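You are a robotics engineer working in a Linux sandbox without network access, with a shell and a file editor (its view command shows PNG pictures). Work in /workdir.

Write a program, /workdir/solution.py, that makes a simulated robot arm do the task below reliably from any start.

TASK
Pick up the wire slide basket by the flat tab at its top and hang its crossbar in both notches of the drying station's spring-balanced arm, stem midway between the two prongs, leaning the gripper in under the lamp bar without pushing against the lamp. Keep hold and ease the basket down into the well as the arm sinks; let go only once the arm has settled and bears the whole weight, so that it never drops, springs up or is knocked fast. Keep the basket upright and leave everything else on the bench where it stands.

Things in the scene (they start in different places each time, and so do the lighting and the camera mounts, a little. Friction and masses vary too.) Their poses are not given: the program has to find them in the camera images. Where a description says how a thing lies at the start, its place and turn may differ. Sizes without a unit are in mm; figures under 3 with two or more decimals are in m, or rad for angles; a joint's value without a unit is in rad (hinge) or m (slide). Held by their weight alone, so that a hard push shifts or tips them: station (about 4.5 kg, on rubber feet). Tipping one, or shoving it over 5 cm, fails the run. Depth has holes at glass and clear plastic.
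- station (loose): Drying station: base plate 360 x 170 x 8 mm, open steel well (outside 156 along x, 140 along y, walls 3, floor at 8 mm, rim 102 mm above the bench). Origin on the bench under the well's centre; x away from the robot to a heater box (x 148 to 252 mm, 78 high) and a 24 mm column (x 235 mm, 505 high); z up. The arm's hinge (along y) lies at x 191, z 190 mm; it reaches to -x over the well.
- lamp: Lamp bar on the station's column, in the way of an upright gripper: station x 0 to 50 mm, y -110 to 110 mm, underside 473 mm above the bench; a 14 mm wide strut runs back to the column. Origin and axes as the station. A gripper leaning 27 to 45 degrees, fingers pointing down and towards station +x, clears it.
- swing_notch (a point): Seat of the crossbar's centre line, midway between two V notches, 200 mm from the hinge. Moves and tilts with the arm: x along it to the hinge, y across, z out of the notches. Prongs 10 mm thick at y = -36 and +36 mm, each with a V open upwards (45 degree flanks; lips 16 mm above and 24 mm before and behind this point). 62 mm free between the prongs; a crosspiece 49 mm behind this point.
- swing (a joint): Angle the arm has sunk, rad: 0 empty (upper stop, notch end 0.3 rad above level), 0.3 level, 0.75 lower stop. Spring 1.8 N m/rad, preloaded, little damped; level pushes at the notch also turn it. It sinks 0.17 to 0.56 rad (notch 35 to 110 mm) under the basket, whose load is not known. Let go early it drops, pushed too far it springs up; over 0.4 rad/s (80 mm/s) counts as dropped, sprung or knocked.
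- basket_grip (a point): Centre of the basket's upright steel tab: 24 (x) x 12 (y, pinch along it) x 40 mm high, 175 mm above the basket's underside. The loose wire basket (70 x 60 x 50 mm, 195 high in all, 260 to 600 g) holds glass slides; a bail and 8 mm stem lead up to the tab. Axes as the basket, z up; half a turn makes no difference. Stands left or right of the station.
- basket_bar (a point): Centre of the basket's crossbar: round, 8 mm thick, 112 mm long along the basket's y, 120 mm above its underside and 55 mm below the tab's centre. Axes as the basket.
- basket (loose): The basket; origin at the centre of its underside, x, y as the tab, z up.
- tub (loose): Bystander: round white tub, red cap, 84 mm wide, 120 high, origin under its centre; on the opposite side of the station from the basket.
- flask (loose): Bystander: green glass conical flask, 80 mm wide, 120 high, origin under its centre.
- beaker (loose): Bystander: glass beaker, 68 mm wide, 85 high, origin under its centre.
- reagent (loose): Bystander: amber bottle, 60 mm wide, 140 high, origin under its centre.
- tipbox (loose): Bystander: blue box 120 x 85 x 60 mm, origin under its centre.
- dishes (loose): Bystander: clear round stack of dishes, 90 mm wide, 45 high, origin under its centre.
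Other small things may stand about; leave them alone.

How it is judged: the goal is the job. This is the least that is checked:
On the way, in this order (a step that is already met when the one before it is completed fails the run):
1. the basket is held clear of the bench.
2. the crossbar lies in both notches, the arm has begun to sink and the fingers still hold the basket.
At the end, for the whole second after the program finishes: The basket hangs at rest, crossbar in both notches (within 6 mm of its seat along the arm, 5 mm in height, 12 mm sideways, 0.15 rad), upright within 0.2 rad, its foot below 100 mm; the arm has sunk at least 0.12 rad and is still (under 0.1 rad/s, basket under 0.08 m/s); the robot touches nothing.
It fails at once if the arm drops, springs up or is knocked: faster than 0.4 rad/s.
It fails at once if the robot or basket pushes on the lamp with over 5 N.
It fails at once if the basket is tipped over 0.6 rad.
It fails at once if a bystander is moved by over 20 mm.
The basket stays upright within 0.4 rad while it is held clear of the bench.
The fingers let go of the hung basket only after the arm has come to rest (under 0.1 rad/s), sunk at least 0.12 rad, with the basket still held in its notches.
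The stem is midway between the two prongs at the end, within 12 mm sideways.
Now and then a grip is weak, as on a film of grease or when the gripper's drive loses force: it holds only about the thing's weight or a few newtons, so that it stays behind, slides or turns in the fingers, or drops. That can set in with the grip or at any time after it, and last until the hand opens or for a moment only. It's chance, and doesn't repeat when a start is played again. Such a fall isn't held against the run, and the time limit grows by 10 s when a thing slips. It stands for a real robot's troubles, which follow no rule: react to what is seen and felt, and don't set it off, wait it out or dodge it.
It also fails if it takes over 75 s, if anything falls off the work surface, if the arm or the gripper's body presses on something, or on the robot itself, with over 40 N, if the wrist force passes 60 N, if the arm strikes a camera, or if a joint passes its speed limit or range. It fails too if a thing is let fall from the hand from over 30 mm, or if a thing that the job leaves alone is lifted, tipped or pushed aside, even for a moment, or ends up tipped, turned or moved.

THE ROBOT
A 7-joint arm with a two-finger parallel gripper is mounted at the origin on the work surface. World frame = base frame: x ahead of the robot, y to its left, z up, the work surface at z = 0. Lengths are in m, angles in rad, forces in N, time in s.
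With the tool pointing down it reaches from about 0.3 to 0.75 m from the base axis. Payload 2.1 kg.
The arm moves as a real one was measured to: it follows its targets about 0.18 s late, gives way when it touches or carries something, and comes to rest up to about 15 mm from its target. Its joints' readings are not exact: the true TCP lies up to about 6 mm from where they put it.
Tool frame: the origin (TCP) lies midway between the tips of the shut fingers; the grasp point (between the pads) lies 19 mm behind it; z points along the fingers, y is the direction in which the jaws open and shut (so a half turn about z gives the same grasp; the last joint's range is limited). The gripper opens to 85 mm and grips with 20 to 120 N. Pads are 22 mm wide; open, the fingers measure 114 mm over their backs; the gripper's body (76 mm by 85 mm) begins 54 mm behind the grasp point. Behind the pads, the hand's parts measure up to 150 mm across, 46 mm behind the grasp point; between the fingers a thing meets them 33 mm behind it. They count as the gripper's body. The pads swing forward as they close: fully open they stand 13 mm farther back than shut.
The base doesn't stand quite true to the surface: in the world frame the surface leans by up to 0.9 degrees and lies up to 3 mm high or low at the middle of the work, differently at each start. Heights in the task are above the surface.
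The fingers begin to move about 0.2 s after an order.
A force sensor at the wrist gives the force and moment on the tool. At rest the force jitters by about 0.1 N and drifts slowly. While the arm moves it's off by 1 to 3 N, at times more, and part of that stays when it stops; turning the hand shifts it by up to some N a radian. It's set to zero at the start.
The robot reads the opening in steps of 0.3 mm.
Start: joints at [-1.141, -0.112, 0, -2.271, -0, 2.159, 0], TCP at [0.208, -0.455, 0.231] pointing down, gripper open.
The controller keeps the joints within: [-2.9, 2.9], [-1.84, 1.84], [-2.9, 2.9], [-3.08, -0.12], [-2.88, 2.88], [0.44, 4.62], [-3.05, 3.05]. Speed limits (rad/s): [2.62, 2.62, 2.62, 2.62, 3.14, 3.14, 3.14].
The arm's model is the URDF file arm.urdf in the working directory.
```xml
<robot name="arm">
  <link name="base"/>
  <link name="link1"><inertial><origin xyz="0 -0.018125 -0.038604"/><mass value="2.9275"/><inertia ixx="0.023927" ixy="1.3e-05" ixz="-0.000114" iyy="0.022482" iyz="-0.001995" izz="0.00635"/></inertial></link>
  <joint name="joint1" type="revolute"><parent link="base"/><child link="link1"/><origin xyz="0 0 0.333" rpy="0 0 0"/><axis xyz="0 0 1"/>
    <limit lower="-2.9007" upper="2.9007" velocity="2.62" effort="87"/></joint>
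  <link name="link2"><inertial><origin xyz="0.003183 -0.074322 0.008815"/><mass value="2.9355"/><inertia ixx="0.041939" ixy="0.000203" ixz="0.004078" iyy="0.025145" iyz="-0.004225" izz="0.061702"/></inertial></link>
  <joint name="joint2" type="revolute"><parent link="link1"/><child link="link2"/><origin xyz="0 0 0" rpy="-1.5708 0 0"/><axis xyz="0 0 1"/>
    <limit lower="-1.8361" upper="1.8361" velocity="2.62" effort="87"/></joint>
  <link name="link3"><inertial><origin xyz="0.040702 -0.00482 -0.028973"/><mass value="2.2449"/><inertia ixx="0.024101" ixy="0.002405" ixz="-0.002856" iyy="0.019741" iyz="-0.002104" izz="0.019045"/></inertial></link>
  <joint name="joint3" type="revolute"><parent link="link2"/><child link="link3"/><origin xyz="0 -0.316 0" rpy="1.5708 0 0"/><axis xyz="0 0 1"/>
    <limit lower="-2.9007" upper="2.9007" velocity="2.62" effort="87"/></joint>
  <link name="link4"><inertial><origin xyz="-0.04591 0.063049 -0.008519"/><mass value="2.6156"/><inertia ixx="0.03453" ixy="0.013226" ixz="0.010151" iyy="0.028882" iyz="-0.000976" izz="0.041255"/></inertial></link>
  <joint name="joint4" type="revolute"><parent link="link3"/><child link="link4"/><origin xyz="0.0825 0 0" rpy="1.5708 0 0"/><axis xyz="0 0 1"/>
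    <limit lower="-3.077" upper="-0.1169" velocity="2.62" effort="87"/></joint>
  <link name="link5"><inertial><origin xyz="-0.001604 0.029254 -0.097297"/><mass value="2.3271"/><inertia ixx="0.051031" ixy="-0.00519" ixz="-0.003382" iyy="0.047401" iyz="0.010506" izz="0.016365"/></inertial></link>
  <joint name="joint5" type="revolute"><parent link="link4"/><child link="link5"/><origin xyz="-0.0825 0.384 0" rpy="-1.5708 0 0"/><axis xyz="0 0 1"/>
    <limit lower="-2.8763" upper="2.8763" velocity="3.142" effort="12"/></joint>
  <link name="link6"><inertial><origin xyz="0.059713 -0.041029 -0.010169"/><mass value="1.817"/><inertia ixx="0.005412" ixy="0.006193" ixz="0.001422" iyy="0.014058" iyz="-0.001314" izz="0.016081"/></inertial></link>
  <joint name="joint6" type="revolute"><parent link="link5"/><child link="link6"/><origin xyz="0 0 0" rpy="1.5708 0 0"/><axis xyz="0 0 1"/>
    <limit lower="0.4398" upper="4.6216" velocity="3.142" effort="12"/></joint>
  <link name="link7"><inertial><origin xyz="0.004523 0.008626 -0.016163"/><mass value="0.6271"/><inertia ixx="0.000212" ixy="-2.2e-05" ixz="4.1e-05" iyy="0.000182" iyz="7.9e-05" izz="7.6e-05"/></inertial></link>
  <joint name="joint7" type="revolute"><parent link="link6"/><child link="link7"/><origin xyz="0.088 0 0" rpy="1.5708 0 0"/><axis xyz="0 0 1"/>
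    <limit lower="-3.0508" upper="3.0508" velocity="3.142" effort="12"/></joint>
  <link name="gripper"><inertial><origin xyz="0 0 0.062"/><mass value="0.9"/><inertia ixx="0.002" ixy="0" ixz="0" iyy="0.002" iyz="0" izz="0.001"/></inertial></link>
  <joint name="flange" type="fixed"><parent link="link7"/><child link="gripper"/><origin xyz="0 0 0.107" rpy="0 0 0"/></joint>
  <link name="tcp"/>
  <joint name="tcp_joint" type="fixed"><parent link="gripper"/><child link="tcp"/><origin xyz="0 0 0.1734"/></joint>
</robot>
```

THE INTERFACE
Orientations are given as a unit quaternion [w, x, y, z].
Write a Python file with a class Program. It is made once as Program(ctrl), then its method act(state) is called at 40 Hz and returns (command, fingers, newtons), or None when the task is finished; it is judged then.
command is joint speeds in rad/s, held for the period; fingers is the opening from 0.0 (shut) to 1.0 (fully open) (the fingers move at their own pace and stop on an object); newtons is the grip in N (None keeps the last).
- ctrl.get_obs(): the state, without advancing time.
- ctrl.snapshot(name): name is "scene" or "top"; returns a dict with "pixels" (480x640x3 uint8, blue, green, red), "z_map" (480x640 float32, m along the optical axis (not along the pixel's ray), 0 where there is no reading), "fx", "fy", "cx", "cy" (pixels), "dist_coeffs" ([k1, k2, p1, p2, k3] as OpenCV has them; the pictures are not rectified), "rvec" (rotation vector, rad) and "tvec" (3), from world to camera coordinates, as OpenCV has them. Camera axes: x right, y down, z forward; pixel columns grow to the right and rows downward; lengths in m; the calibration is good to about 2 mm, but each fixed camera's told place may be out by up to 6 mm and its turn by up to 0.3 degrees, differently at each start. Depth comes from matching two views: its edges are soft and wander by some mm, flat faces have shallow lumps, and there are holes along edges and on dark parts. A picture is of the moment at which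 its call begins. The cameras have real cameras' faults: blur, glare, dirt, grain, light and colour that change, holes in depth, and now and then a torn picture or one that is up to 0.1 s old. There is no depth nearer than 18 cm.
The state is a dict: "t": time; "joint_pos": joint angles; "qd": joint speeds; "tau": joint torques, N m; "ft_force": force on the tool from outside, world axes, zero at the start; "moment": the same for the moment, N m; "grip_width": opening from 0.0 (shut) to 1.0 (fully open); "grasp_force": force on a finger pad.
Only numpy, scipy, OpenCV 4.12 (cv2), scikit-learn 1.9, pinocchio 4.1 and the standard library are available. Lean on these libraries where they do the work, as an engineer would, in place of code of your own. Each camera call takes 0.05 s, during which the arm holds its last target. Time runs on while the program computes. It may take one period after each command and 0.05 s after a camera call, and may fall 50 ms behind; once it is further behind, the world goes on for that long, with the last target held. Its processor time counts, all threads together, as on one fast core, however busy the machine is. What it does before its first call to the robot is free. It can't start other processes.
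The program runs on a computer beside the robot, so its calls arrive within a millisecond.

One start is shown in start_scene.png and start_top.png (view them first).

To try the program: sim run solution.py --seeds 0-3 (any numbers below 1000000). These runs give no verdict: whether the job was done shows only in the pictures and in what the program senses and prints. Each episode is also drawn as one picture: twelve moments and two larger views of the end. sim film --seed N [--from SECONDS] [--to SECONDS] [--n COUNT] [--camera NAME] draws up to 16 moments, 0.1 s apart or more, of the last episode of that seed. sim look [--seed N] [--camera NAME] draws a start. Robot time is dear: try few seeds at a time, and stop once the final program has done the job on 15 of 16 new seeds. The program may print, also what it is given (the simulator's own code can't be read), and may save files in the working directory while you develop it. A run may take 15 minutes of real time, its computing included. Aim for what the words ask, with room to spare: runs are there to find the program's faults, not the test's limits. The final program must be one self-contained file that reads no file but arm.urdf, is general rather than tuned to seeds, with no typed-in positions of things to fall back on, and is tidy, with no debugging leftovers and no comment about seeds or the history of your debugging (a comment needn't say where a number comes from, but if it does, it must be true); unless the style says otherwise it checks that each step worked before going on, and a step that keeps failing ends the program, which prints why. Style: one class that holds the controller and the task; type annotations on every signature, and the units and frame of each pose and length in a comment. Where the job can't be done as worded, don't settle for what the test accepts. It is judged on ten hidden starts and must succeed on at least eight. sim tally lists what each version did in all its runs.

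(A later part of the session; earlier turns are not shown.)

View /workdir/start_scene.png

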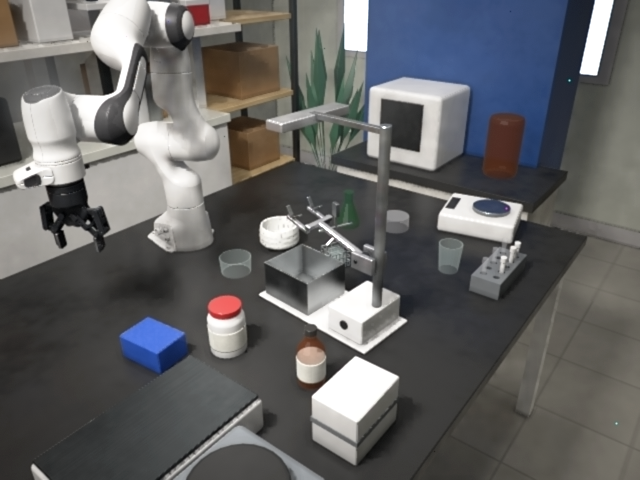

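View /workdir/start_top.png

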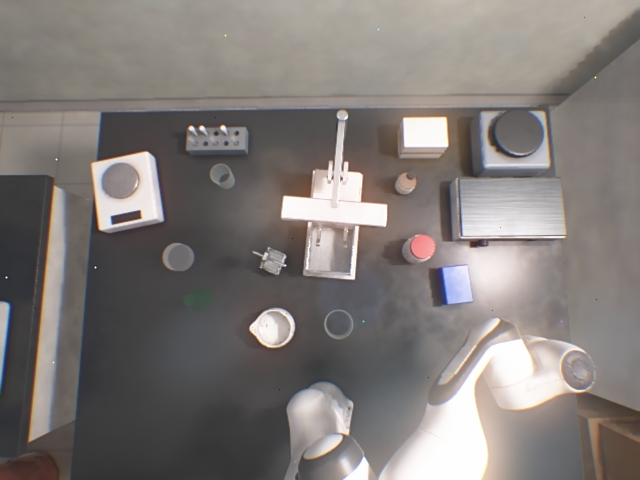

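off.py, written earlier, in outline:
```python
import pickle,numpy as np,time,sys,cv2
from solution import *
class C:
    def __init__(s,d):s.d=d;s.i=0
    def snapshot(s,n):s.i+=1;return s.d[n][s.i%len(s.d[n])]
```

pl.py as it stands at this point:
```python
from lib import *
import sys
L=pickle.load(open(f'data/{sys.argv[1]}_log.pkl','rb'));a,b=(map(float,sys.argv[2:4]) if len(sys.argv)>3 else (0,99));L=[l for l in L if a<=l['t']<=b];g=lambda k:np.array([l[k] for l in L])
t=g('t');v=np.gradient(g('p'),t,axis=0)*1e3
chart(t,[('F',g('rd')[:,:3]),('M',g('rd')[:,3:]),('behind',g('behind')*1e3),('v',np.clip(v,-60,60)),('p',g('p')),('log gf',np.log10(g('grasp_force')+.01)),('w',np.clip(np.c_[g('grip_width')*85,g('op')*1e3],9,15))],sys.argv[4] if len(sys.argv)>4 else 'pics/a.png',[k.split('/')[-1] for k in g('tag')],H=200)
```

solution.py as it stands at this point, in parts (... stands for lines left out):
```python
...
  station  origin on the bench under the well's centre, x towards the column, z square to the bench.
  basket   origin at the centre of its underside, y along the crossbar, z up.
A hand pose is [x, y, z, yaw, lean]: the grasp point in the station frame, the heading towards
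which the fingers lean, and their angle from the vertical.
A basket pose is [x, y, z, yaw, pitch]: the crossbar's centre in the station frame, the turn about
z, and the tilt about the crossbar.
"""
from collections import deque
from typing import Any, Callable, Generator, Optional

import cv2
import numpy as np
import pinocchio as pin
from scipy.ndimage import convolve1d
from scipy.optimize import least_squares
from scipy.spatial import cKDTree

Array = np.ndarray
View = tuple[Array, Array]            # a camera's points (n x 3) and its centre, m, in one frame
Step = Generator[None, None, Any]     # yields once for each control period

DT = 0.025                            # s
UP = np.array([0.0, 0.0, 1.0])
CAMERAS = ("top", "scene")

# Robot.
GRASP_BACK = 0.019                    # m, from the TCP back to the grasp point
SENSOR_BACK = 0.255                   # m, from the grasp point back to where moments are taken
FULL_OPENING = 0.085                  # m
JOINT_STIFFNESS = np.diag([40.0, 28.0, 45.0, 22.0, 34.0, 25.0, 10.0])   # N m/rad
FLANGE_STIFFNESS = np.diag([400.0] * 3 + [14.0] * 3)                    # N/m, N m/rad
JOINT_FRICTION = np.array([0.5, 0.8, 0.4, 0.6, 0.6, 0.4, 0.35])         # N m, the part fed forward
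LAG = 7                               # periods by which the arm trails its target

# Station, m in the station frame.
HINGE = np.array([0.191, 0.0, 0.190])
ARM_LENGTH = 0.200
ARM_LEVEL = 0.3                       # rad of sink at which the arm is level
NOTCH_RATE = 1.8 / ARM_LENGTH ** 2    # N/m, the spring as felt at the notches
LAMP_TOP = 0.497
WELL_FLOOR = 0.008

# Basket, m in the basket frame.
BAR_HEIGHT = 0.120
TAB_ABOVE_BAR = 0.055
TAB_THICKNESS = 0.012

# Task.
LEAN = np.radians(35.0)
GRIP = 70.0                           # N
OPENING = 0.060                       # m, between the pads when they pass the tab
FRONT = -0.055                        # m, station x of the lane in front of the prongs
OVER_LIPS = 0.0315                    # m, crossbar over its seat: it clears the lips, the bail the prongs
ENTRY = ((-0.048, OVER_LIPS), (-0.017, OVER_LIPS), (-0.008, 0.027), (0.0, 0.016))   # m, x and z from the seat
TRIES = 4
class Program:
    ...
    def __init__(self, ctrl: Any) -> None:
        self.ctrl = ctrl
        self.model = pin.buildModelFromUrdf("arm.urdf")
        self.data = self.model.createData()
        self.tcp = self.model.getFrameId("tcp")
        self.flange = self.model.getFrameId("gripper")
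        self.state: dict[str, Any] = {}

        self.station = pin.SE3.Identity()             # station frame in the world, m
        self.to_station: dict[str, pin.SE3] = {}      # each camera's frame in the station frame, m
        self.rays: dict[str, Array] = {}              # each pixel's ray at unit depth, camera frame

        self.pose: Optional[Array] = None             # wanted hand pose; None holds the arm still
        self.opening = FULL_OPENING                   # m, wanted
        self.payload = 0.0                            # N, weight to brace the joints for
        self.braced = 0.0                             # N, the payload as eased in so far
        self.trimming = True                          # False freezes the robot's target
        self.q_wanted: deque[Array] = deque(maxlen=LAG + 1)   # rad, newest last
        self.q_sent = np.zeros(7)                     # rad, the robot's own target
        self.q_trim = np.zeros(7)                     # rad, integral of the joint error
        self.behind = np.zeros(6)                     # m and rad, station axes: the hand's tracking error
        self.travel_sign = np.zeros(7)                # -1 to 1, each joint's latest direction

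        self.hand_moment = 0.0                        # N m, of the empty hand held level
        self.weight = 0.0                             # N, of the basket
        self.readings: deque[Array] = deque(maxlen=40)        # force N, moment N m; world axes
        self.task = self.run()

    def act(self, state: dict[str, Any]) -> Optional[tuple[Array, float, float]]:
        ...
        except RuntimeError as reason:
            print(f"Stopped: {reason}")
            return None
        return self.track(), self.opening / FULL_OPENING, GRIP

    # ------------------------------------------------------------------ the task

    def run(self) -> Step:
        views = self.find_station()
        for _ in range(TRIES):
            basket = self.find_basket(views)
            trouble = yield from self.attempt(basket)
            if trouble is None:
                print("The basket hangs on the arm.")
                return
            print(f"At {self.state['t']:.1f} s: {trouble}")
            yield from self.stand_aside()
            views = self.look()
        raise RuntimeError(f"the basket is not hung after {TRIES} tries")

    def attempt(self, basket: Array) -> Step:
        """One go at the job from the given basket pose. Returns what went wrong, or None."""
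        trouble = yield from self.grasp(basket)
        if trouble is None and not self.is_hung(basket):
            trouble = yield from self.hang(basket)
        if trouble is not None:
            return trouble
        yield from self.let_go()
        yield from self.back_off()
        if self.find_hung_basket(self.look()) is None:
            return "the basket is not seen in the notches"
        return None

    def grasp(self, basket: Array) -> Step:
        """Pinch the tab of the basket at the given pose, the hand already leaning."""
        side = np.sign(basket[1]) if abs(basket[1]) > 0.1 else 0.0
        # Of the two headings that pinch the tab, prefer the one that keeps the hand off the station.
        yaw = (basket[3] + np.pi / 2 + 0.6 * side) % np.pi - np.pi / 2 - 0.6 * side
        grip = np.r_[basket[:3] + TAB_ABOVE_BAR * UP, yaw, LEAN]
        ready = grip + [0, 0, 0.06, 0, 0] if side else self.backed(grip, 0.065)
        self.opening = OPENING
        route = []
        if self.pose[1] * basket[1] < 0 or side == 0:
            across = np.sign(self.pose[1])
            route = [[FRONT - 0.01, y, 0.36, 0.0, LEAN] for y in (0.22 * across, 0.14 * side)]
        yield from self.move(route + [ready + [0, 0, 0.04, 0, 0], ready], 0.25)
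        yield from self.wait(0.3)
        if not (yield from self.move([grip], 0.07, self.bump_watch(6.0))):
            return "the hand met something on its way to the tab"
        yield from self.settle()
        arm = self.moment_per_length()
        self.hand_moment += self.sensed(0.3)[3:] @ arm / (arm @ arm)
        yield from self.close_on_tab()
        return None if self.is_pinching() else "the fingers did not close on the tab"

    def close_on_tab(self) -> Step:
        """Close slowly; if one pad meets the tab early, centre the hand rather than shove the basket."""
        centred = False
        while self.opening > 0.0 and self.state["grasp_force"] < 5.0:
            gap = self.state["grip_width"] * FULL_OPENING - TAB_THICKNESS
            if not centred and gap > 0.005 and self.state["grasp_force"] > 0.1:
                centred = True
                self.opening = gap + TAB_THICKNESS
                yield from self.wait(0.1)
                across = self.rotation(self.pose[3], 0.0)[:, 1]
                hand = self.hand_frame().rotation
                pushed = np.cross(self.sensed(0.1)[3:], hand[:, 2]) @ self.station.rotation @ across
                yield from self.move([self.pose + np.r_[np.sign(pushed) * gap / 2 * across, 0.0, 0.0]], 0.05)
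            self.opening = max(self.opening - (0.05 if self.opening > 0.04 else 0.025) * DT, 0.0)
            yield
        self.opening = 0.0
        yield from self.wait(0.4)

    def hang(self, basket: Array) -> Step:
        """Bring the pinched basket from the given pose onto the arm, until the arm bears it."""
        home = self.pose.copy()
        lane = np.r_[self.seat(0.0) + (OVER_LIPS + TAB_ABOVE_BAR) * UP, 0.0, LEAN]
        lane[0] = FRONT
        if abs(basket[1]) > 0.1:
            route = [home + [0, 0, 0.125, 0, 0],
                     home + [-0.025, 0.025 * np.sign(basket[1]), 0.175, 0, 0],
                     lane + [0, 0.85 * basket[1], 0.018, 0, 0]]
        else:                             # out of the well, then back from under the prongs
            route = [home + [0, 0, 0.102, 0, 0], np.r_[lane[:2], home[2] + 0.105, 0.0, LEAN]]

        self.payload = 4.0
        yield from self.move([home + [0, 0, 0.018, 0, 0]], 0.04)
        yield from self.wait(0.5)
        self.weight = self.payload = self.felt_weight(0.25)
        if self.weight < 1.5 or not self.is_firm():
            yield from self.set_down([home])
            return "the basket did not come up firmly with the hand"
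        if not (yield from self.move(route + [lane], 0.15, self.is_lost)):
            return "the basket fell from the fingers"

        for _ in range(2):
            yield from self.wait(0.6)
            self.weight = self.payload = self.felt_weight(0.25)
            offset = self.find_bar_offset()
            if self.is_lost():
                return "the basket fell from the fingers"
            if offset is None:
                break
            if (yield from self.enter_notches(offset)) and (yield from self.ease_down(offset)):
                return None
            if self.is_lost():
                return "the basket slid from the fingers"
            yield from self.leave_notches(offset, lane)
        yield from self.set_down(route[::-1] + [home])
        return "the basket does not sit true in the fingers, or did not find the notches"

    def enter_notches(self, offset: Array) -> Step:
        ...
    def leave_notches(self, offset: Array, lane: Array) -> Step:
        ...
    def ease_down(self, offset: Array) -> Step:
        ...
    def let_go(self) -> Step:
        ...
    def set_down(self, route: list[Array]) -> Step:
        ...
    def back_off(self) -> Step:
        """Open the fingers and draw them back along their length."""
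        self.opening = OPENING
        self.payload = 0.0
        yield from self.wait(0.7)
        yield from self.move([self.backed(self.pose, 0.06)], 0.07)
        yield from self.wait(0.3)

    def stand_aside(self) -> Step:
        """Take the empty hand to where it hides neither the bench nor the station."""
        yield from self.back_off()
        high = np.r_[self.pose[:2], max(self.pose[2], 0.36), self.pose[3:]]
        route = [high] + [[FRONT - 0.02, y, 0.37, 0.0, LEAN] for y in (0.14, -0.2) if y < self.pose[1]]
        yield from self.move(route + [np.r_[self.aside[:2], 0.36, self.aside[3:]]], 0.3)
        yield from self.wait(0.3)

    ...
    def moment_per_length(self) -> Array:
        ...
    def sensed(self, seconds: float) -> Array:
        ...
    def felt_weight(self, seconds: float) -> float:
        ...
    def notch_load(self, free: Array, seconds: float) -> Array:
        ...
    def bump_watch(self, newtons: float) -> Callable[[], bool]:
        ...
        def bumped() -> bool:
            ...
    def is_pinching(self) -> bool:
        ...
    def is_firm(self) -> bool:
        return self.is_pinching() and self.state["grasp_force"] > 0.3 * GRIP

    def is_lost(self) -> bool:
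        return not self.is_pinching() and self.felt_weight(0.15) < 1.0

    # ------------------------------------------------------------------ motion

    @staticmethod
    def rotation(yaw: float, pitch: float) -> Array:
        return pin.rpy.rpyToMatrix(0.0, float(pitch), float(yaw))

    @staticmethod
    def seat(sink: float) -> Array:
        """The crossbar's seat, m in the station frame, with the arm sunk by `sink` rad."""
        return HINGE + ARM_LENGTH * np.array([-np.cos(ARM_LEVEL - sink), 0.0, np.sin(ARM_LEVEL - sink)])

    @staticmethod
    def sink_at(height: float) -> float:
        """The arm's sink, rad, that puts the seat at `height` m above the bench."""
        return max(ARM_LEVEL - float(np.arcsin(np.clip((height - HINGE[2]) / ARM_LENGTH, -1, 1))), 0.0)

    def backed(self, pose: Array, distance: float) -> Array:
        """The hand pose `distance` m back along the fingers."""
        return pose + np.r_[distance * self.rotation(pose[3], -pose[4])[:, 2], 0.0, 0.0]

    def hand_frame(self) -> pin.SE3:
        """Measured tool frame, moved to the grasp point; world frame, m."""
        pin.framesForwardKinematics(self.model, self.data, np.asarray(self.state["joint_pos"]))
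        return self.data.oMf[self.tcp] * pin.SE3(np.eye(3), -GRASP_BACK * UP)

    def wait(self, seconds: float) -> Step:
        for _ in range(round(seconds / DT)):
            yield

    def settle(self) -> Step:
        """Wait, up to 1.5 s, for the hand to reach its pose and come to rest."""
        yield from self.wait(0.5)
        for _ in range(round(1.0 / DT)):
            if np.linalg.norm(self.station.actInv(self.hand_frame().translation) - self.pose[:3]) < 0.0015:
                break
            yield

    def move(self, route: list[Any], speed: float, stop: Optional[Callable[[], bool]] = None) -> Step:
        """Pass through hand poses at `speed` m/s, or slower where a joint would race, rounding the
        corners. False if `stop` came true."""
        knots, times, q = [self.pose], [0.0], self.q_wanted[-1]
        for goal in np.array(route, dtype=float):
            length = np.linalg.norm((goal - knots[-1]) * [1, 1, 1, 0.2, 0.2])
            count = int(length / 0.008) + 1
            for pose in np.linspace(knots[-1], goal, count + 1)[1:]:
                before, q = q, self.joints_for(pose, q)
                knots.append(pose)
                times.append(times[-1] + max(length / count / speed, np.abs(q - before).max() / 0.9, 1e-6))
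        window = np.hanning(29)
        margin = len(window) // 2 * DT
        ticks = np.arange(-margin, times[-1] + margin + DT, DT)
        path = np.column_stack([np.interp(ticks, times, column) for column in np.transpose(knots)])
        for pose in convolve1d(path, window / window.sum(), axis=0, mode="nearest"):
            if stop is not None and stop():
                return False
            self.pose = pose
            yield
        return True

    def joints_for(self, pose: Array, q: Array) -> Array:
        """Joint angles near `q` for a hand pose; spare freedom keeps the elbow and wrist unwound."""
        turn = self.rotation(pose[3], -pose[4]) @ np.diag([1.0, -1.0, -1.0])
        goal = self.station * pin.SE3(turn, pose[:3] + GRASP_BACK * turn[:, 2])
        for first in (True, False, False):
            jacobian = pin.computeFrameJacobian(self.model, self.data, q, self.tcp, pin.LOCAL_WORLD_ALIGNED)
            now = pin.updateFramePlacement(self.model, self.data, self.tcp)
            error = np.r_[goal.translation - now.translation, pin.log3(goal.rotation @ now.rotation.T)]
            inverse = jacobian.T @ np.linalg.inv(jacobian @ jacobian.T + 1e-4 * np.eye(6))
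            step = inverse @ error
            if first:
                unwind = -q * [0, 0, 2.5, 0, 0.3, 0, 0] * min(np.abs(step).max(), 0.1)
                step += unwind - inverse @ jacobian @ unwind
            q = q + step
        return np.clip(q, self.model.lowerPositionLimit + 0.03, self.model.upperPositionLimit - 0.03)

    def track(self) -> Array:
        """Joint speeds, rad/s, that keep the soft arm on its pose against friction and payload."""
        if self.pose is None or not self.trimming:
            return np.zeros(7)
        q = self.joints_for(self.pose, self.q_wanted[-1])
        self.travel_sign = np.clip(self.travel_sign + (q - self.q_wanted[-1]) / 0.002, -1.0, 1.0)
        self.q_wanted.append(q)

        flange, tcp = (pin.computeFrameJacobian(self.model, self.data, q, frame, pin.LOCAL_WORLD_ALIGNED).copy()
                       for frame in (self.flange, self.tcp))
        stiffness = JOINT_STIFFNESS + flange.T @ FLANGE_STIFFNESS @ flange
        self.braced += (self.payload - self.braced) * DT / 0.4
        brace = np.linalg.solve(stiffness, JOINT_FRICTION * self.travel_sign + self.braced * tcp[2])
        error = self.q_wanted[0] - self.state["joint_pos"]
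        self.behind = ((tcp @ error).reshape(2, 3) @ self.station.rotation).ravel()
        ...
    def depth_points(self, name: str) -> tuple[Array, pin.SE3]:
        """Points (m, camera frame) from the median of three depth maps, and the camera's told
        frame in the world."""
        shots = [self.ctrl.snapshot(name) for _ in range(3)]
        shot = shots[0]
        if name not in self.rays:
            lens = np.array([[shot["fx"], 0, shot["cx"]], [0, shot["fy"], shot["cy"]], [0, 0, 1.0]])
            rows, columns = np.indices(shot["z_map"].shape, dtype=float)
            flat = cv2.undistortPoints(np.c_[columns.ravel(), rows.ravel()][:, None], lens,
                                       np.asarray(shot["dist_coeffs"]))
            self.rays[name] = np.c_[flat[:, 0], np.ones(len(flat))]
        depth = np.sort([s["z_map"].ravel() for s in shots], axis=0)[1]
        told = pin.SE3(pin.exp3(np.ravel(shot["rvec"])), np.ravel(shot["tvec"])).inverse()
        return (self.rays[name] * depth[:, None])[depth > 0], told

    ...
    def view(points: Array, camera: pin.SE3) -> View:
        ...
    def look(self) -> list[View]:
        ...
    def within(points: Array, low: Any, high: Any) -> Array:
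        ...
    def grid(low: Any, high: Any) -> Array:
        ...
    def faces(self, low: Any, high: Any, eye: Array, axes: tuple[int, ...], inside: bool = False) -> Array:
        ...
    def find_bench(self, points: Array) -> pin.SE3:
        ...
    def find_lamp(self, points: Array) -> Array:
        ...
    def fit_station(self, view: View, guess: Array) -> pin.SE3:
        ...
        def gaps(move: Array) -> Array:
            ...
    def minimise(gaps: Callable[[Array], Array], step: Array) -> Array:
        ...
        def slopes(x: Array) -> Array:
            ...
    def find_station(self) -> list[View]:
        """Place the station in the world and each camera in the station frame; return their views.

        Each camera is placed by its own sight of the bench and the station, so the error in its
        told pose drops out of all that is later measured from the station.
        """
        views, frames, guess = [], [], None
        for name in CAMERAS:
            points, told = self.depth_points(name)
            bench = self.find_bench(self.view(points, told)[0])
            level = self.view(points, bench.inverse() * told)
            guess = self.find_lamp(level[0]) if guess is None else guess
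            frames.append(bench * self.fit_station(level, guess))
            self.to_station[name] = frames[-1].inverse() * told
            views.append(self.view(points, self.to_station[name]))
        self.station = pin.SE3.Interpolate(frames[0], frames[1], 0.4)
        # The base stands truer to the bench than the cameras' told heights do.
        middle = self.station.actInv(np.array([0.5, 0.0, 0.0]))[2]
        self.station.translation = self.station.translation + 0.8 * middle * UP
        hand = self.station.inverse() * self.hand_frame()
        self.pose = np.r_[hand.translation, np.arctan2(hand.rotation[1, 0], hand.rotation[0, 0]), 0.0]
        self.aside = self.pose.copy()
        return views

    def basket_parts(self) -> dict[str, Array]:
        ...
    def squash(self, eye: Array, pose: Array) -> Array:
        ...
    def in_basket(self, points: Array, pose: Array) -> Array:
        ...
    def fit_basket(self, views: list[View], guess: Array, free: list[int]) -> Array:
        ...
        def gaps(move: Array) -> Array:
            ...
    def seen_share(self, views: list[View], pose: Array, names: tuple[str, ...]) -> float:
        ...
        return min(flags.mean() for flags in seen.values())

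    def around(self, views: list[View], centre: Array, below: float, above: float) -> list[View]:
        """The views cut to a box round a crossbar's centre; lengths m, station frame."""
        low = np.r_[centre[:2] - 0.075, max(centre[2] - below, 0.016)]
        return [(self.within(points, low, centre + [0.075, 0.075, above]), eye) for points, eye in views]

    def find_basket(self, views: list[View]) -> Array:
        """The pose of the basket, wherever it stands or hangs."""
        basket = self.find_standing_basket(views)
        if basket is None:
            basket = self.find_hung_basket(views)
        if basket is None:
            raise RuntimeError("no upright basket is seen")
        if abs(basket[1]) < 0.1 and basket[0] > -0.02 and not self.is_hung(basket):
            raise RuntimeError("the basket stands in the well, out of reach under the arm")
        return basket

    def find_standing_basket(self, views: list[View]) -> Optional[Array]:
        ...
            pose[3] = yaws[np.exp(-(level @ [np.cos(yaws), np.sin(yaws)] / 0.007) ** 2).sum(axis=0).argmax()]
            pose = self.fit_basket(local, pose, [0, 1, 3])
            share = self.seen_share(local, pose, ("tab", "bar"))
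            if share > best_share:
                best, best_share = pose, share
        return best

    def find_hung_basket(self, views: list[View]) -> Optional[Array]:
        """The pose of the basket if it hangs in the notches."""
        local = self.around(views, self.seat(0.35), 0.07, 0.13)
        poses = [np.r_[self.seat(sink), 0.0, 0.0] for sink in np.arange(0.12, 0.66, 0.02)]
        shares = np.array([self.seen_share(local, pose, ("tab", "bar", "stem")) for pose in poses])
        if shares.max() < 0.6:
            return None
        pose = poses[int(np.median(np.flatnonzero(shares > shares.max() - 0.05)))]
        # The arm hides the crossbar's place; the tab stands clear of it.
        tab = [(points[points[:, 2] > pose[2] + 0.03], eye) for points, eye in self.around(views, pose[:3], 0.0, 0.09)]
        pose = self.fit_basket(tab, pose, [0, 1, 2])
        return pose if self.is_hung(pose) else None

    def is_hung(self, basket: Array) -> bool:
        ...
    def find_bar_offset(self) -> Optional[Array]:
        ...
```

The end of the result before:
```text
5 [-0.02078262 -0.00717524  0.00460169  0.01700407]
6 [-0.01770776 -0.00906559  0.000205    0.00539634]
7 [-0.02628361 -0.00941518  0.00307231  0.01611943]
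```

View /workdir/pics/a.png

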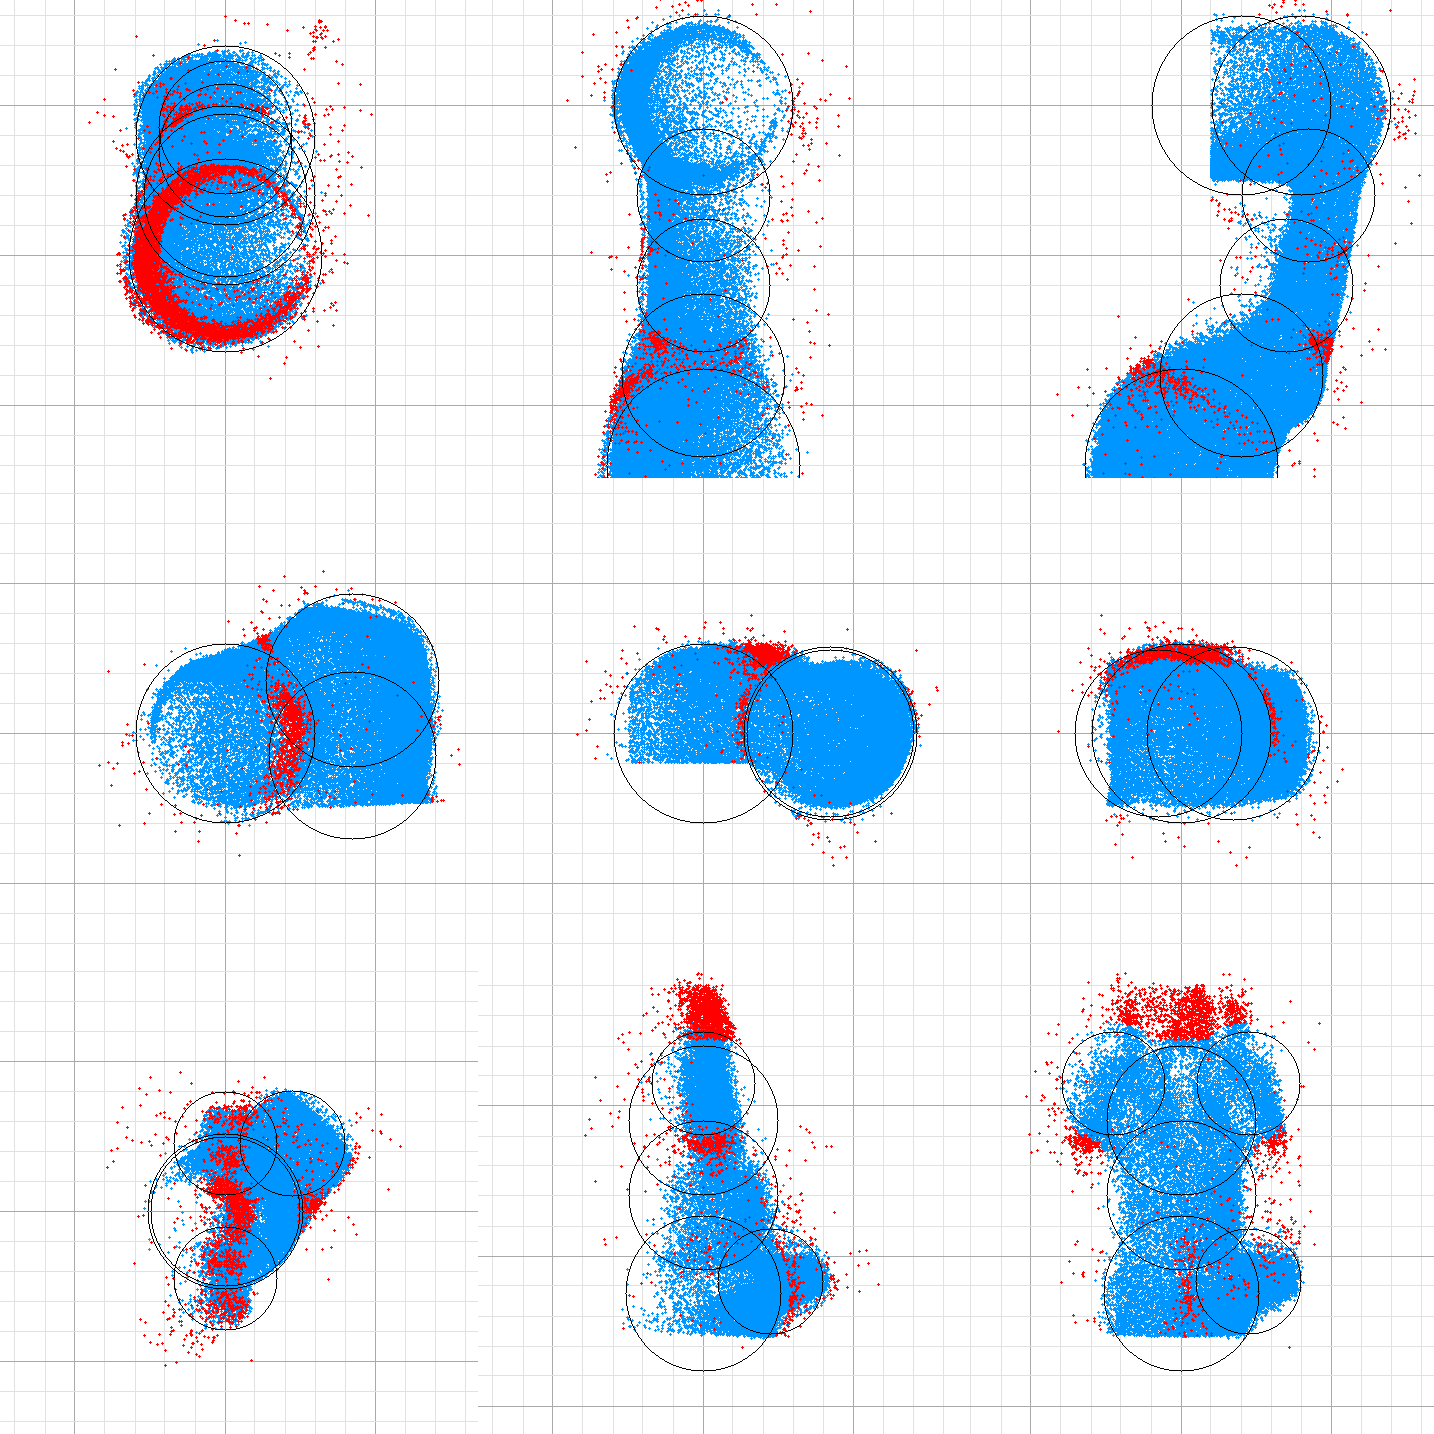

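```bash
cd /workdir; python - <<'E'
s=open('solution.py').read()
def rep(a,b):
    global s
    assert s.count(a)==1,a
    s=s.replace(a,b)
def cut(a,b,new):
    global s
    i=s.index(a);j=s.index(b,i);s=s[:i]+new+s[j:]
rep('''LAG = 7                               # periods by which the arm trails its target
''','''LAG = 7                               # periods by which the arm trails its target
WRIST_BALLS = {                       # joint: balls (x, y, z, radius), m in its frame, round its link
    5: np.array([(0, 0.04, 0, 0.06), (0, 0.08, 0, 0.06), (0, 0.085, -0.06, 0.045),
                 (0, 0.07, -0.12, 0.045), (0, 0.04, -0.18, 0.06), (0, 0, -0.24, 0.07)]),
    6: np.array([(0, 0, 0, 0.06), (0.085, 0.035, 0, 0.058), (0.085, -0.015, 0, 0.056)]),
    7: np.array([(0, 0, 0.075, 0.052), (0.045, 0.045, 0.083, 0.04), (0, 0, 0.14, 0.05),
                 (0, 0, 0.19, 0.05), (0, 0.045, 0.205, 0.04), (0, -0.045, 0.205, 0.04)])}
''')
rep('''WELL_FLOOR = 0.008
''','''WELL_FLOOR = 0.008
TALL_PARTS = np.array([               # boxes (low corner, high corner): lamp, strut, column, raised arm
    [(0.0, -0.110, 0.473), (0.050, 0.110, LAMP_TOP)], [(0.0, -0.007, 0.473), (0.247, 0.007, 0.505)],
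    [(0.223, -0.012, 0.0), (0.247, 0.012, 0.505)], [(-0.022, -0.045, 0.165), (0.247, 0.045, 0.272)]])
''')
rep("TRIES = 4","CARRY = 0.352                         # m, height of the grasp point over the things on the bench\nTRIES = 4")
rep('''        self.opening = FULL_OPENING ''','''        self.elbow = 0.0                              # rad, angle that joint 3 is drawn to
        self.opening = FULL_OPENING ''')
rep("unwind = -q * [0, 0, 2.5, 0, 0.3, 0, 0] * min(np.abs(step).max(), 0.1)","unwind = np.array([0, 0, 2.5 * (self.elbow - q[2]), 0, -0.3 * q[4], 0, 0]) * min(np.abs(step).max(), 0.1)")
cut("    def run(self)","    def close_on_tab",'''    def run(self) -> Step:
        basket = self.find_basket(self.find_station())
        for _ in range(TRIES):
            if basket is None:
                raise RuntimeError("no upright basket is seen")
            trouble = yield from self.attempt(basket)
            if trouble is None:
                print("The basket hangs on the arm.")
                return
            print(f"At {self.state['t']:.1f} s: {trouble}")
            basket = yield from self.find_again()
        raise RuntimeError(f"the basket is not hung after {TRIES} tries")

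    def attempt(self, basket: Array) -> Step:
        """One go at the job from the given basket pose. Returns what went wrong, or None."""
        approach, carry = self.plan(basket)
        trouble = yield from self.grasp(approach)
        if trouble is None and not self.is_hung(basket):
            trouble = yield from self.hang(carry)
        if trouble is not None:
            return trouble
        yield from self.let_go()
        yield from self.back_off()
        if self.find_hung_basket(self.look()) is None:
            return "the basket is not seen in the notches"
        return None

    def plan(self, basket: Array) -> tuple[list[Array], list[Array]]:
        """Routes of hand poses to the tab of a basket pose, and on from there to the lane."""
        lane = np.r_[FRONT, 0.0, self.seat(0.0)[2] + OVER_LIPS + TAB_ABOVE_BAR, 0.0, LEAN]
        side = 0.0 if self.over_well(basket) else np.sign(basket[1])
        # Of the two headings that pinch the tab, take the one that keeps the hand off the station.
        yaw = (basket[3] + np.pi / 2 + 0.4 * side) % np.pi - np.pi / 2 - 0.4 * side
        grip = np.r_[basket[:3] + TAB_ABOVE_BAR * UP, yaw, LEAN]

        def gate(y: float) -> Array:
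            return np.array([FRONT - 0.01, y, CARRY, 0.0, LEAN])

        lead = [gate(np.sign(self.pose[1]) * 0.2)] if abs(self.pose[1]) > 0.2 else []
        if side == 0:
            if not self.is_hung(basket) and (basket[0] > -0.02 or abs(yaw) > 0.7):
                raise RuntimeError("the basket stands in the well, out of reach under the arm")
            over_rim = grip + [0, 0, 0.102, 0, 0]
            return (lead + [gate(0.0), self.backed(grip, 0.065), grip],
                    [grip, over_rim, np.r_[lane[:2], over_rim[2], lane[3:]], lane])

        beside = gate(side * max(0.85 * abs(basket[1]), 0.15 * (basket[0] > FRONT)))
        lead = lead + [beside] if self.pose[1] * side < 0.1 else []
        ready = grip + [0, 0, 0.06, 0, 0]
        best: tuple[float, float, list[Array], list[Array]] = (-np.inf, 0.0, [], [])
        # Straight up if there is room; else swing the hand outwards and edge away from the lamp.
        for swing, away, elbow in product((None, 0.3, 0.7), (0.0, 0.04), (0.0, -0.6, 0.6)):
            self.elbow = elbow
            heading = yaw if swing is None else -side * max(swing, -side * yaw)
            high = np.r_[grip[:2], grip[2] + 0.115, heading, LEAN]
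            top = np.r_[grip[0] - away, grip[1] + side * away, CARRY, heading, LEAN]
            approach = lead + [top] * bool(lead) + [high, ready, grip]
            carry = [grip, ready, high, top, beside, lane]
            room = self.room_along(approach + carry[1:])
            if room > best[0]:
                best = (room, elbow, approach, carry)
            if room > 0.025:
                break
        if best[0] < 0.005:
            raise RuntimeError("no way to the basket is clear of the station and within the arm's reach")
        self.elbow = best[1]
        return best[2], best[3]

    def grasp(self, approach: list[Array]) -> Step:
        """Follow hand poses to the tab and pinch it. Returns what went wrong, or None."""
        self.opening = OPENING
        yield from self.move(approach[:-1], 0.25)
        yield from self.wait(0.3)
        if not (yield from self.move(approach[-1:], 0.07, self.bump_watch(5.0))):
            return "the hand met something on its way to the tab"
        yield from self.settle()
        arm = self.moment_per_length()
        self.hand_moment += self.sensed(0.3)[3:] @ arm / (arm @ arm)
        self.readings.clear()
        yield
        yield from self.close_on_tab()
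        return None if self.is_pinching() else "the fingers did not close on the tab"

''')
rep("from collections import deque\n","from collections import deque\nfrom itertools import product\n")
rep("gap > 0.005 and","gap > 0.011 and")
rep('''                self.opening = gap + TAB_THICKNESS
''','''                self.opening = gap + TAB_THICKNESS + 0.006
''')
rep('''across, 0.0, 0.0]], 0.05)
''','''across, 0.0, 0.0]], 0.05)
                yield from self.wait(0.2)
''')
cut("    def hang(self","        self.payload = 4.0",'''    def hang(self, carry: list[Array]) -> Step:
        """Take the pinched basket along hand poses to the lane, then onto the arm until the arm
        bears it. Returns what went wrong, or None."""
        home, route, lane = self.pose.copy(), carry[1:-1], carry[-1]
        route = [pose + np.r_[home[:2] - carry[0][:2], 0, 0, 0] for pose in route]
''')
cut("    def stand_aside","    # -----",'''    def find_again(self) -> Step:
        """Free the hand and look for the basket, if need be from out of the cameras' way."""
        yield from self.back_off()
        yield from self.move([np.r_[self.pose[:2], max(self.pose[2], 0.29), self.pose[3:]]], 0.15)
        yield from self.wait(0.4)
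        basket = self.find_basket(self.look(), CLEARLY_SEEN)
        if basket is None:
            side = 1.0 if self.pose[1] > 0.05 else -1.0
            out = np.array([FRONT - 0.03, side * max(abs(self.pose[1]), 0.25), CARRY, -0.3 * side, LEAN])
            aside = np.r_[self.station.actInv(np.array([0.3, 0.45 * side, CARRY])), 0.8 * side, LEAN / 2]
            yield from self.move([np.r_[min(self.pose[0], FRONT), self.pose[1], 0.32, self.pose[3:]], out, aside], 0.3)
            yield from self.wait(0.3)
            basket = self.find_basket(self.look())
        return basket

''')
rep("        self.aside = self.pose.copy()\n","")
cut("    def move(self","        window = np.hanning",'''    def trace(self, route: list[Array], spacing: float) -> tuple[Array, Array]:
        """Hand poses about `spacing` m apart from the present one along a route, and their joint angles."""
        poses, joints = [self.pose], [self.q_wanted[-1]]
        for goal in route:
            count = int(np.linalg.norm((goal - poses[-1]) * POSE_SCALE) / spacing) + 1
            for pose in np.linspace(poses[-1], goal, count + 1)[1:]:
                poses.append(pose)
                joints.append(self.joints_for(pose, joints[-1]))
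        return np.array(poses), np.array(joints)

    def room_along(self, route: list[Array]) -> float:
        """Least gap, m, between the wrist and the station along a route; 0 if out of the arm's reach."""
        room = np.inf
        for pose, q in zip(*self.trace(route, 0.016)):
            if np.linalg.norm(self.station.actInv(self.hand_frame(q).translation) - pose[:3]) > 0.008:
                room = min(room, 0.0)
            for joint, balls in WRIST_BALLS.items():
                link = self.station.actInv(self.data.oMi[joint])
                centres = (balls[:, :3] @ link.rotation.T + link.translation)[:, None]
                gaps = np.linalg.norm(centres - np.clip(centres, TALL_PARTS[:, 0], TALL_PARTS[:, 1]), axis=2)
                room = min(room, (gaps - balls[:, 3:]).min())
        return room

    def move(self, route: list[Array], speed: float, stop: Optional[Callable[[], bool]] = None) -> Step:
        """Pass through hand poses at `speed` m/s, or slower where a joint would race, rounding the
        corners. False if `stop` came true."""
        knots, joints = self.trace(route, 0.008)
        times = np.r_[0.0, np.cumsum(np.maximum(np.linalg.norm(np.diff(knots, axis=0) * POSE_SCALE, axis=1) / speed,
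                                                np.abs(np.diff(joints, axis=0)).max(axis=1) / 0.9) + 1e-6)]
''')
rep("np.transpose(knots)","knots.T")
rep('CAMERAS = ("top", "scene")\n','CAMERAS = ("top", "scene")\nPOSE_SCALE = np.array([1, 1, 1, 0.2, 0.2])   # m of travel counted for a unit of each entry of a hand pose\n')
rep('''    def hand_frame(self) -> pin.SE3:
        """Measured tool frame, moved to the grasp point; world frame, m."""
        pin.framesForwardKinematics(self.model, self.data, np.asarray(self.state["joint_pos"]))''','''    def hand_frame(self, q: Optional[Array] = None) -> pin.SE3:
        """Tool frame moved to the grasp point, m in the world, at joint angles `q` or as measured."""
        pin.framesForwardKinematics(self.model, self.data, np.asarray(self.state["joint_pos"] if q is None else q))''')

# sight
rep('''        self.rays: dict[str, Array] = {}              # each pixel's ray at unit depth, camera frame
''','''        self.lens: dict[str, Array] = {}              # each camera's matrix, pixels
        self.clouds: dict[str, Array] = {}            # latest point of each rectified pixel, m, camera frame
''')
cut("        if name not in self.rays","        told = pin.SE3(pin.exp3",'''        lens = self.lens[name] = np.array([[shot["fx"], 0, shot["cx"]], [0, shot["fy"], shot["cy"]], [0, 0, 1.0]])
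        maps = cv2.initUndistortRectifyMap(lens, np.asarray(shot["dist_coeffs"]), None, lens,
                                           shot["z_map"].shape[::-1], cv2.CV_32FC1)
        depth = cv2.remap(np.sort([s["z_map"] for s in shots], axis=0)[1], *maps, cv2.INTER_NEAREST)
        rows, columns = np.indices(depth.shape)
        self.clouds[name] = np.dstack([(columns - shot["cx"]) / shot["fx"] * depth,
                                       (rows - shot["cy"]) / shot["fy"] * depth, depth])
''')
rep("(self.rays[name] * depth[:, None])[depth > 0], told","self.clouds[name][depth > 0], told")
cut("    def find_basket(self","    def find_hung_basket",'''    @staticmethod
    def over_well(pose: Array) -> bool:
        """Whether a hand or basket pose lies within the well's outline."""
        return bool((np.abs(pose[:2]) < 0.07).all())

    @staticmethod
    def is_loose(points: Array) -> Array:
        """Which points, m in the station frame, belong neither to the bench nor to the station."""
        x, y, z = np.moveaxis(points, -1, 0)
        in_well = (np.abs(x) < 0.066) & (np.abs(y) < 0.06) & (z < 0.215) & (z > 0.025)
        return in_well | ((z > 0.014) & (z < 0.215) & ((np.abs(y) > 0.09) | (x < -0.095)))

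    def find_basket(self, views: list[View], least: float = SEEN) -> Optional[Array]:
        """The pose of the basket, hung or standing with a score of at least `least`, if it is seen."""
        basket = self.find_hung_basket(views)
        return self.find_standing_basket(views, least) if basket is None else basket

    def evidence_maps(self, name: str) -> tuple[Array, Array]:
        """Depth maps, m, of the latest look: to the nearest loose thing, and of the space seen empty."""
        cloud, camera = self.clouds[name], self.to_station[name]
        depth = cloud[..., 2].astype(np.float32)
        loose = self.is_loose(cloud @ camera.rotation.T + camera.translation) & (depth > 0)
        block = np.ones((3, 3), np.uint8)
        return cv2.erode(np.where(loose, depth, np.float32(9.0)), block), cv2.erode(depth, block)

    def evidence(self, maps: dict[str, tuple[Array, Array]], points: Array) -> tuple[Array, Array]:
        """For points, m in the station frame: how many cameras see a loose thing there, and how
        many see right through. A hidden point counts for neither."""
        found, missed = np.zeros((2, *points.shape[:-1]))
        for name, (thing, empty) in maps.items():
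            camera = self.to_station[name]
            pixels = (points - camera.translation) @ (camera.rotation @ self.lens[name].T)
            depth = pixels[..., 2]
            column, row = (np.clip(np.rint(pixels[..., k] / depth).astype(int), 0, thing.shape[1 - k] - 1)
                           for k in (0, 1))
            found += np.abs(thing[row, column] - depth - 0.006) < 0.024
            missed += empty[row, column] > depth + 0.045
        return found, missed

    def score_standing(self, maps: dict[str, tuple[Array, Array]], poses: Array) -> Array:
        """How well a standing basket at each of the poses (n x 5) agrees with the depth maps."""
        parts = self.basket_parts()
        air = np.array([(x, y, z) for x in (-0.03, 0.03) for y in (-0.025, 0.0, 0.025) for z in (-0.02, 0.02, 0.055)])
        groups = (parts["tab"][::67], parts["bar"][::3], parts["stem"][::4], parts["body"][::97], air)
        for_found = np.repeat([0.8, 1.0, 0.8, 0.35, -1.0], [len(group) for group in groups])
        for_missed = np.repeat([-2.0, -1.5, -1.5, -0.35, 0.0], [len(group) for group in groups])
        x, y, z = np.vstack(groups).T
        cos, sin = np.cos(poses[:, 3:4]), np.sin(poses[:, 3:4])
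        points = np.stack(np.broadcast_arrays(cos * x - sin * y, sin * x + cos * y, z), axis=-1) + poses[:, None, :3]
        found, missed = self.evidence(maps, points)
        return found @ for_found + missed @ for_missed

    def find_standing_basket(self, views: list[View], least: float) -> Optional[Array]:
        """The pose of a standing basket, which the lamp and the column may largely hide."""
        maps = {name: self.evidence_maps(name) for name in CAMERAS}
        places = np.mgrid[-0.33:0.3:0.006, -0.56:0.56:0.006, 0:1].reshape(3, -1).T
        places = places[np.linalg.norm(self.view(places, self.station)[0], axis=1) > 0.3]
        places[:, 2] = BAR_HEIGHT + WELL_FLOOR * (np.abs(places[:, :2]) < 0.07).all(axis=1)
        # Keep the places where nothing shows the stem or tab missing and something stands close by.
        missed = self.evidence(maps, places[:, None] + np.outer([0.0, 0.02, 0.045, 0.06, 0.07], UP))[1]
        places = places[missed.sum(axis=1) <= 1]
        loose = [(points[self.is_loose(points)], eye) for points, eye in views]
        tall = np.vstack([points[points[:, 2] > 0.085] for points, _ in loose])
        places = places[cKDTree(tall[:, :2]).query(places[:, :2], distance_upper_bound=0.06)[0] < 0.06]
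        if len(places) == 0:
            return None
        poses = np.array([(*place, yaw, 0.0) for place in places for yaw in np.arange(-8, 8) * np.pi / 16])
        best = poses[self.score_standing(maps, poses).argmax()]
        poses = best + np.mgrid[-0.01:0.01:11j, -0.01:0.01:11j, 0:1, -0.3:0.3:13j, 0:1].reshape(5, -1).T
        scores = self.score_standing(maps, poses)
        self.last_score = scores.max()
        if scores.max() < least:
            return None
        pose = np.average(poses, axis=0, weights=np.exp((scores - scores.max()) / 1.5))
        if scores.max() < CLEARLY_SEEN:               # too few points to fit to; the outline is the better guide
            return pose
        return self.fit_basket(self.around(loose, pose[:3], 0.12, 0.085), pose, [0, 1, 3])

''')
rep("TRIES = 4","SEEN, CLEARLY_SEEN = 12.0, 45.0       # scores of a standing basket's match with the depth maps\nTRIES = 4")
open('solution.py','w').write(s)
E
cat > off2.py <<'E'
from off import *
O=[]
for f in ['s0','s1','s2','s3','s4','s5','s14','s18','s26','s32','s34','s35']+['r54313_0','r59916_0','r47691_0','r56119_0','r50434_0','r54408_0']:
    d=pickle.load(open(f'data/{f}.pkl','rb'));p=Program(C(d));p.state=d['st'];v=p.find_station();t1=time.process_time();b=p.find_basket(v);t2=time.process_time();sc=p.last_score
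    # same scene with the basket's surroundings blanked: the best false match
    for n in CAMERAS:
        c=p.clouds[n];T=p.to_station[n];Q=c@T.rotation.T+T.translation;m=(np.linalg.norm(Q[...,:2]-b[:2],axis=-1)<.09)&(Q[...,2]<.22)&(Q[...,2]>.012)&p.is_loose(Q);c[m]=0
    w=p.find_standing_basket(v,-99)
    print(f,b,'%.1f'%sc,'%.2fs'%(t2-t1),'false %.1f'%p.last_score,w)
    if f[0]=='s' and len(f)>2:O.append(overlay(p,d,b))
cv2.imwrite('pics/a.png',np.hstack(O))
E
OMP_NUM_THREADS=1 OPENBLAS_NUM_THREADS=1 python off2.py
```

View /workdir/pics/a.png

```text
s0 [ 0.0848 -0.2575  0.12    0.3295  0.    ] 80.5 0.27s false 31.2 [0.0652 0.2371 0.12   0.2345 0.    ]
s1 [-0.015  -0.3079  0.12   -0.347   0.    ] 73.8 0.16s false 0.0 [-0.0233 -0.3006  0.12    0.6773  0.    ]
s2 [-0.0004 -0.2385  0.12    0.0694  0.    ] 73.8 0.19s false 1.4 [0.1473 0.1053 0.12   0.7549 0.    ]
s3 [ 0.0093 -0.2287  0.12   -0.1314  0.    ] 71.0 0.17s false 17.5 [ 0.0481  0.2744  0.12   -0.8493  0.    ]
s4 [ 0.0146 -0.219   0.12    0.1281  0.    ] 75.4 0.17s false 17.6 [-0.0464  0.2523  0.12   -0.7738  0.    ]
s5 [-0.01    0.248   0.12   -0.1438  0.    ] 72.9 0.16s false 0.0 [-0.0126  0.2495  0.12   -0.1438  0.    ]
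s14 [ 0.1815  0.4103  0.12   -0.1875  0.    ] 79.9 0.13s false 24.8 [ 0.2828 -0.5322  0.12    0.3747  0.    ]
s18 [-0.0375  0.373   0.12    0.1959  0.    ] 72.6 0.17s false 3.7 [ 0.0627  0.1304  0.12   -0.1298  0.    ]
s26 [ 0.1044  0.187   0.12   -0.6979  0.    ] 45.6 0.13s false 1.0 [0.0406 0.4363 0.12   0.0109 0.    ]
s32 [0.1252 0.1918 0.12   0.4312 0.    ] 23.7 0.13s false 0.0 [ 0.104   0.1665  0.12   -0.3672  0.    ]
s34 [ 0.1353  0.1572  0.12   -0.0088  0.    ] 29.0 0.13s false 0.0 [ 0.1288  0.152   0.12   -1.1461  0.    ]
s35 [-0.0644  0.2454  0.12   -0.1559  0.    ] 59.5 0.16s false 30.0 [ 0.2459 -0.557   0.12   -0.5052  0.    ]
r54313_0 [-0.1768  0.0966  0.12   -0.1937  0.    ] 46.6 0.17s false 3.7 [0.0955 0.1537 0.12   0.2124 0.    ]
r59916_0 [ 0.0469 -0.166   0.12    0.5015  0.    ] 74.0 0.16s false 0.0 [ 0.0456 -0.1657  0.12    0.5466  0.    ]
r47691_0 [0.0559 0.179  0.12   0.0881 0.    ] 46.8 0.18s false 1.7 [0.1154 0.1292 0.12   0.3339 0.    ]
r56119_0 [-0.0437  0.3626  0.12    0.133   0.    ] 77.4 0.15s false 5.2 [-0.0762 -0.2943  0.12    0.4982  0.    ]
r50434_0 [0.0631 0.2588 0.12   0.4129 0.    ] 68.5 0.16s false 1.0 [ 0.1393  0.1296  0.12   -0.3454  0.    ]
r54408_0 [-0.0205 -0.3185  0.12    0.4936  0.    ] 77.7 0.20s false 5.1 [0.1582 0.0995 0.12   0.3861 0.    ]
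```

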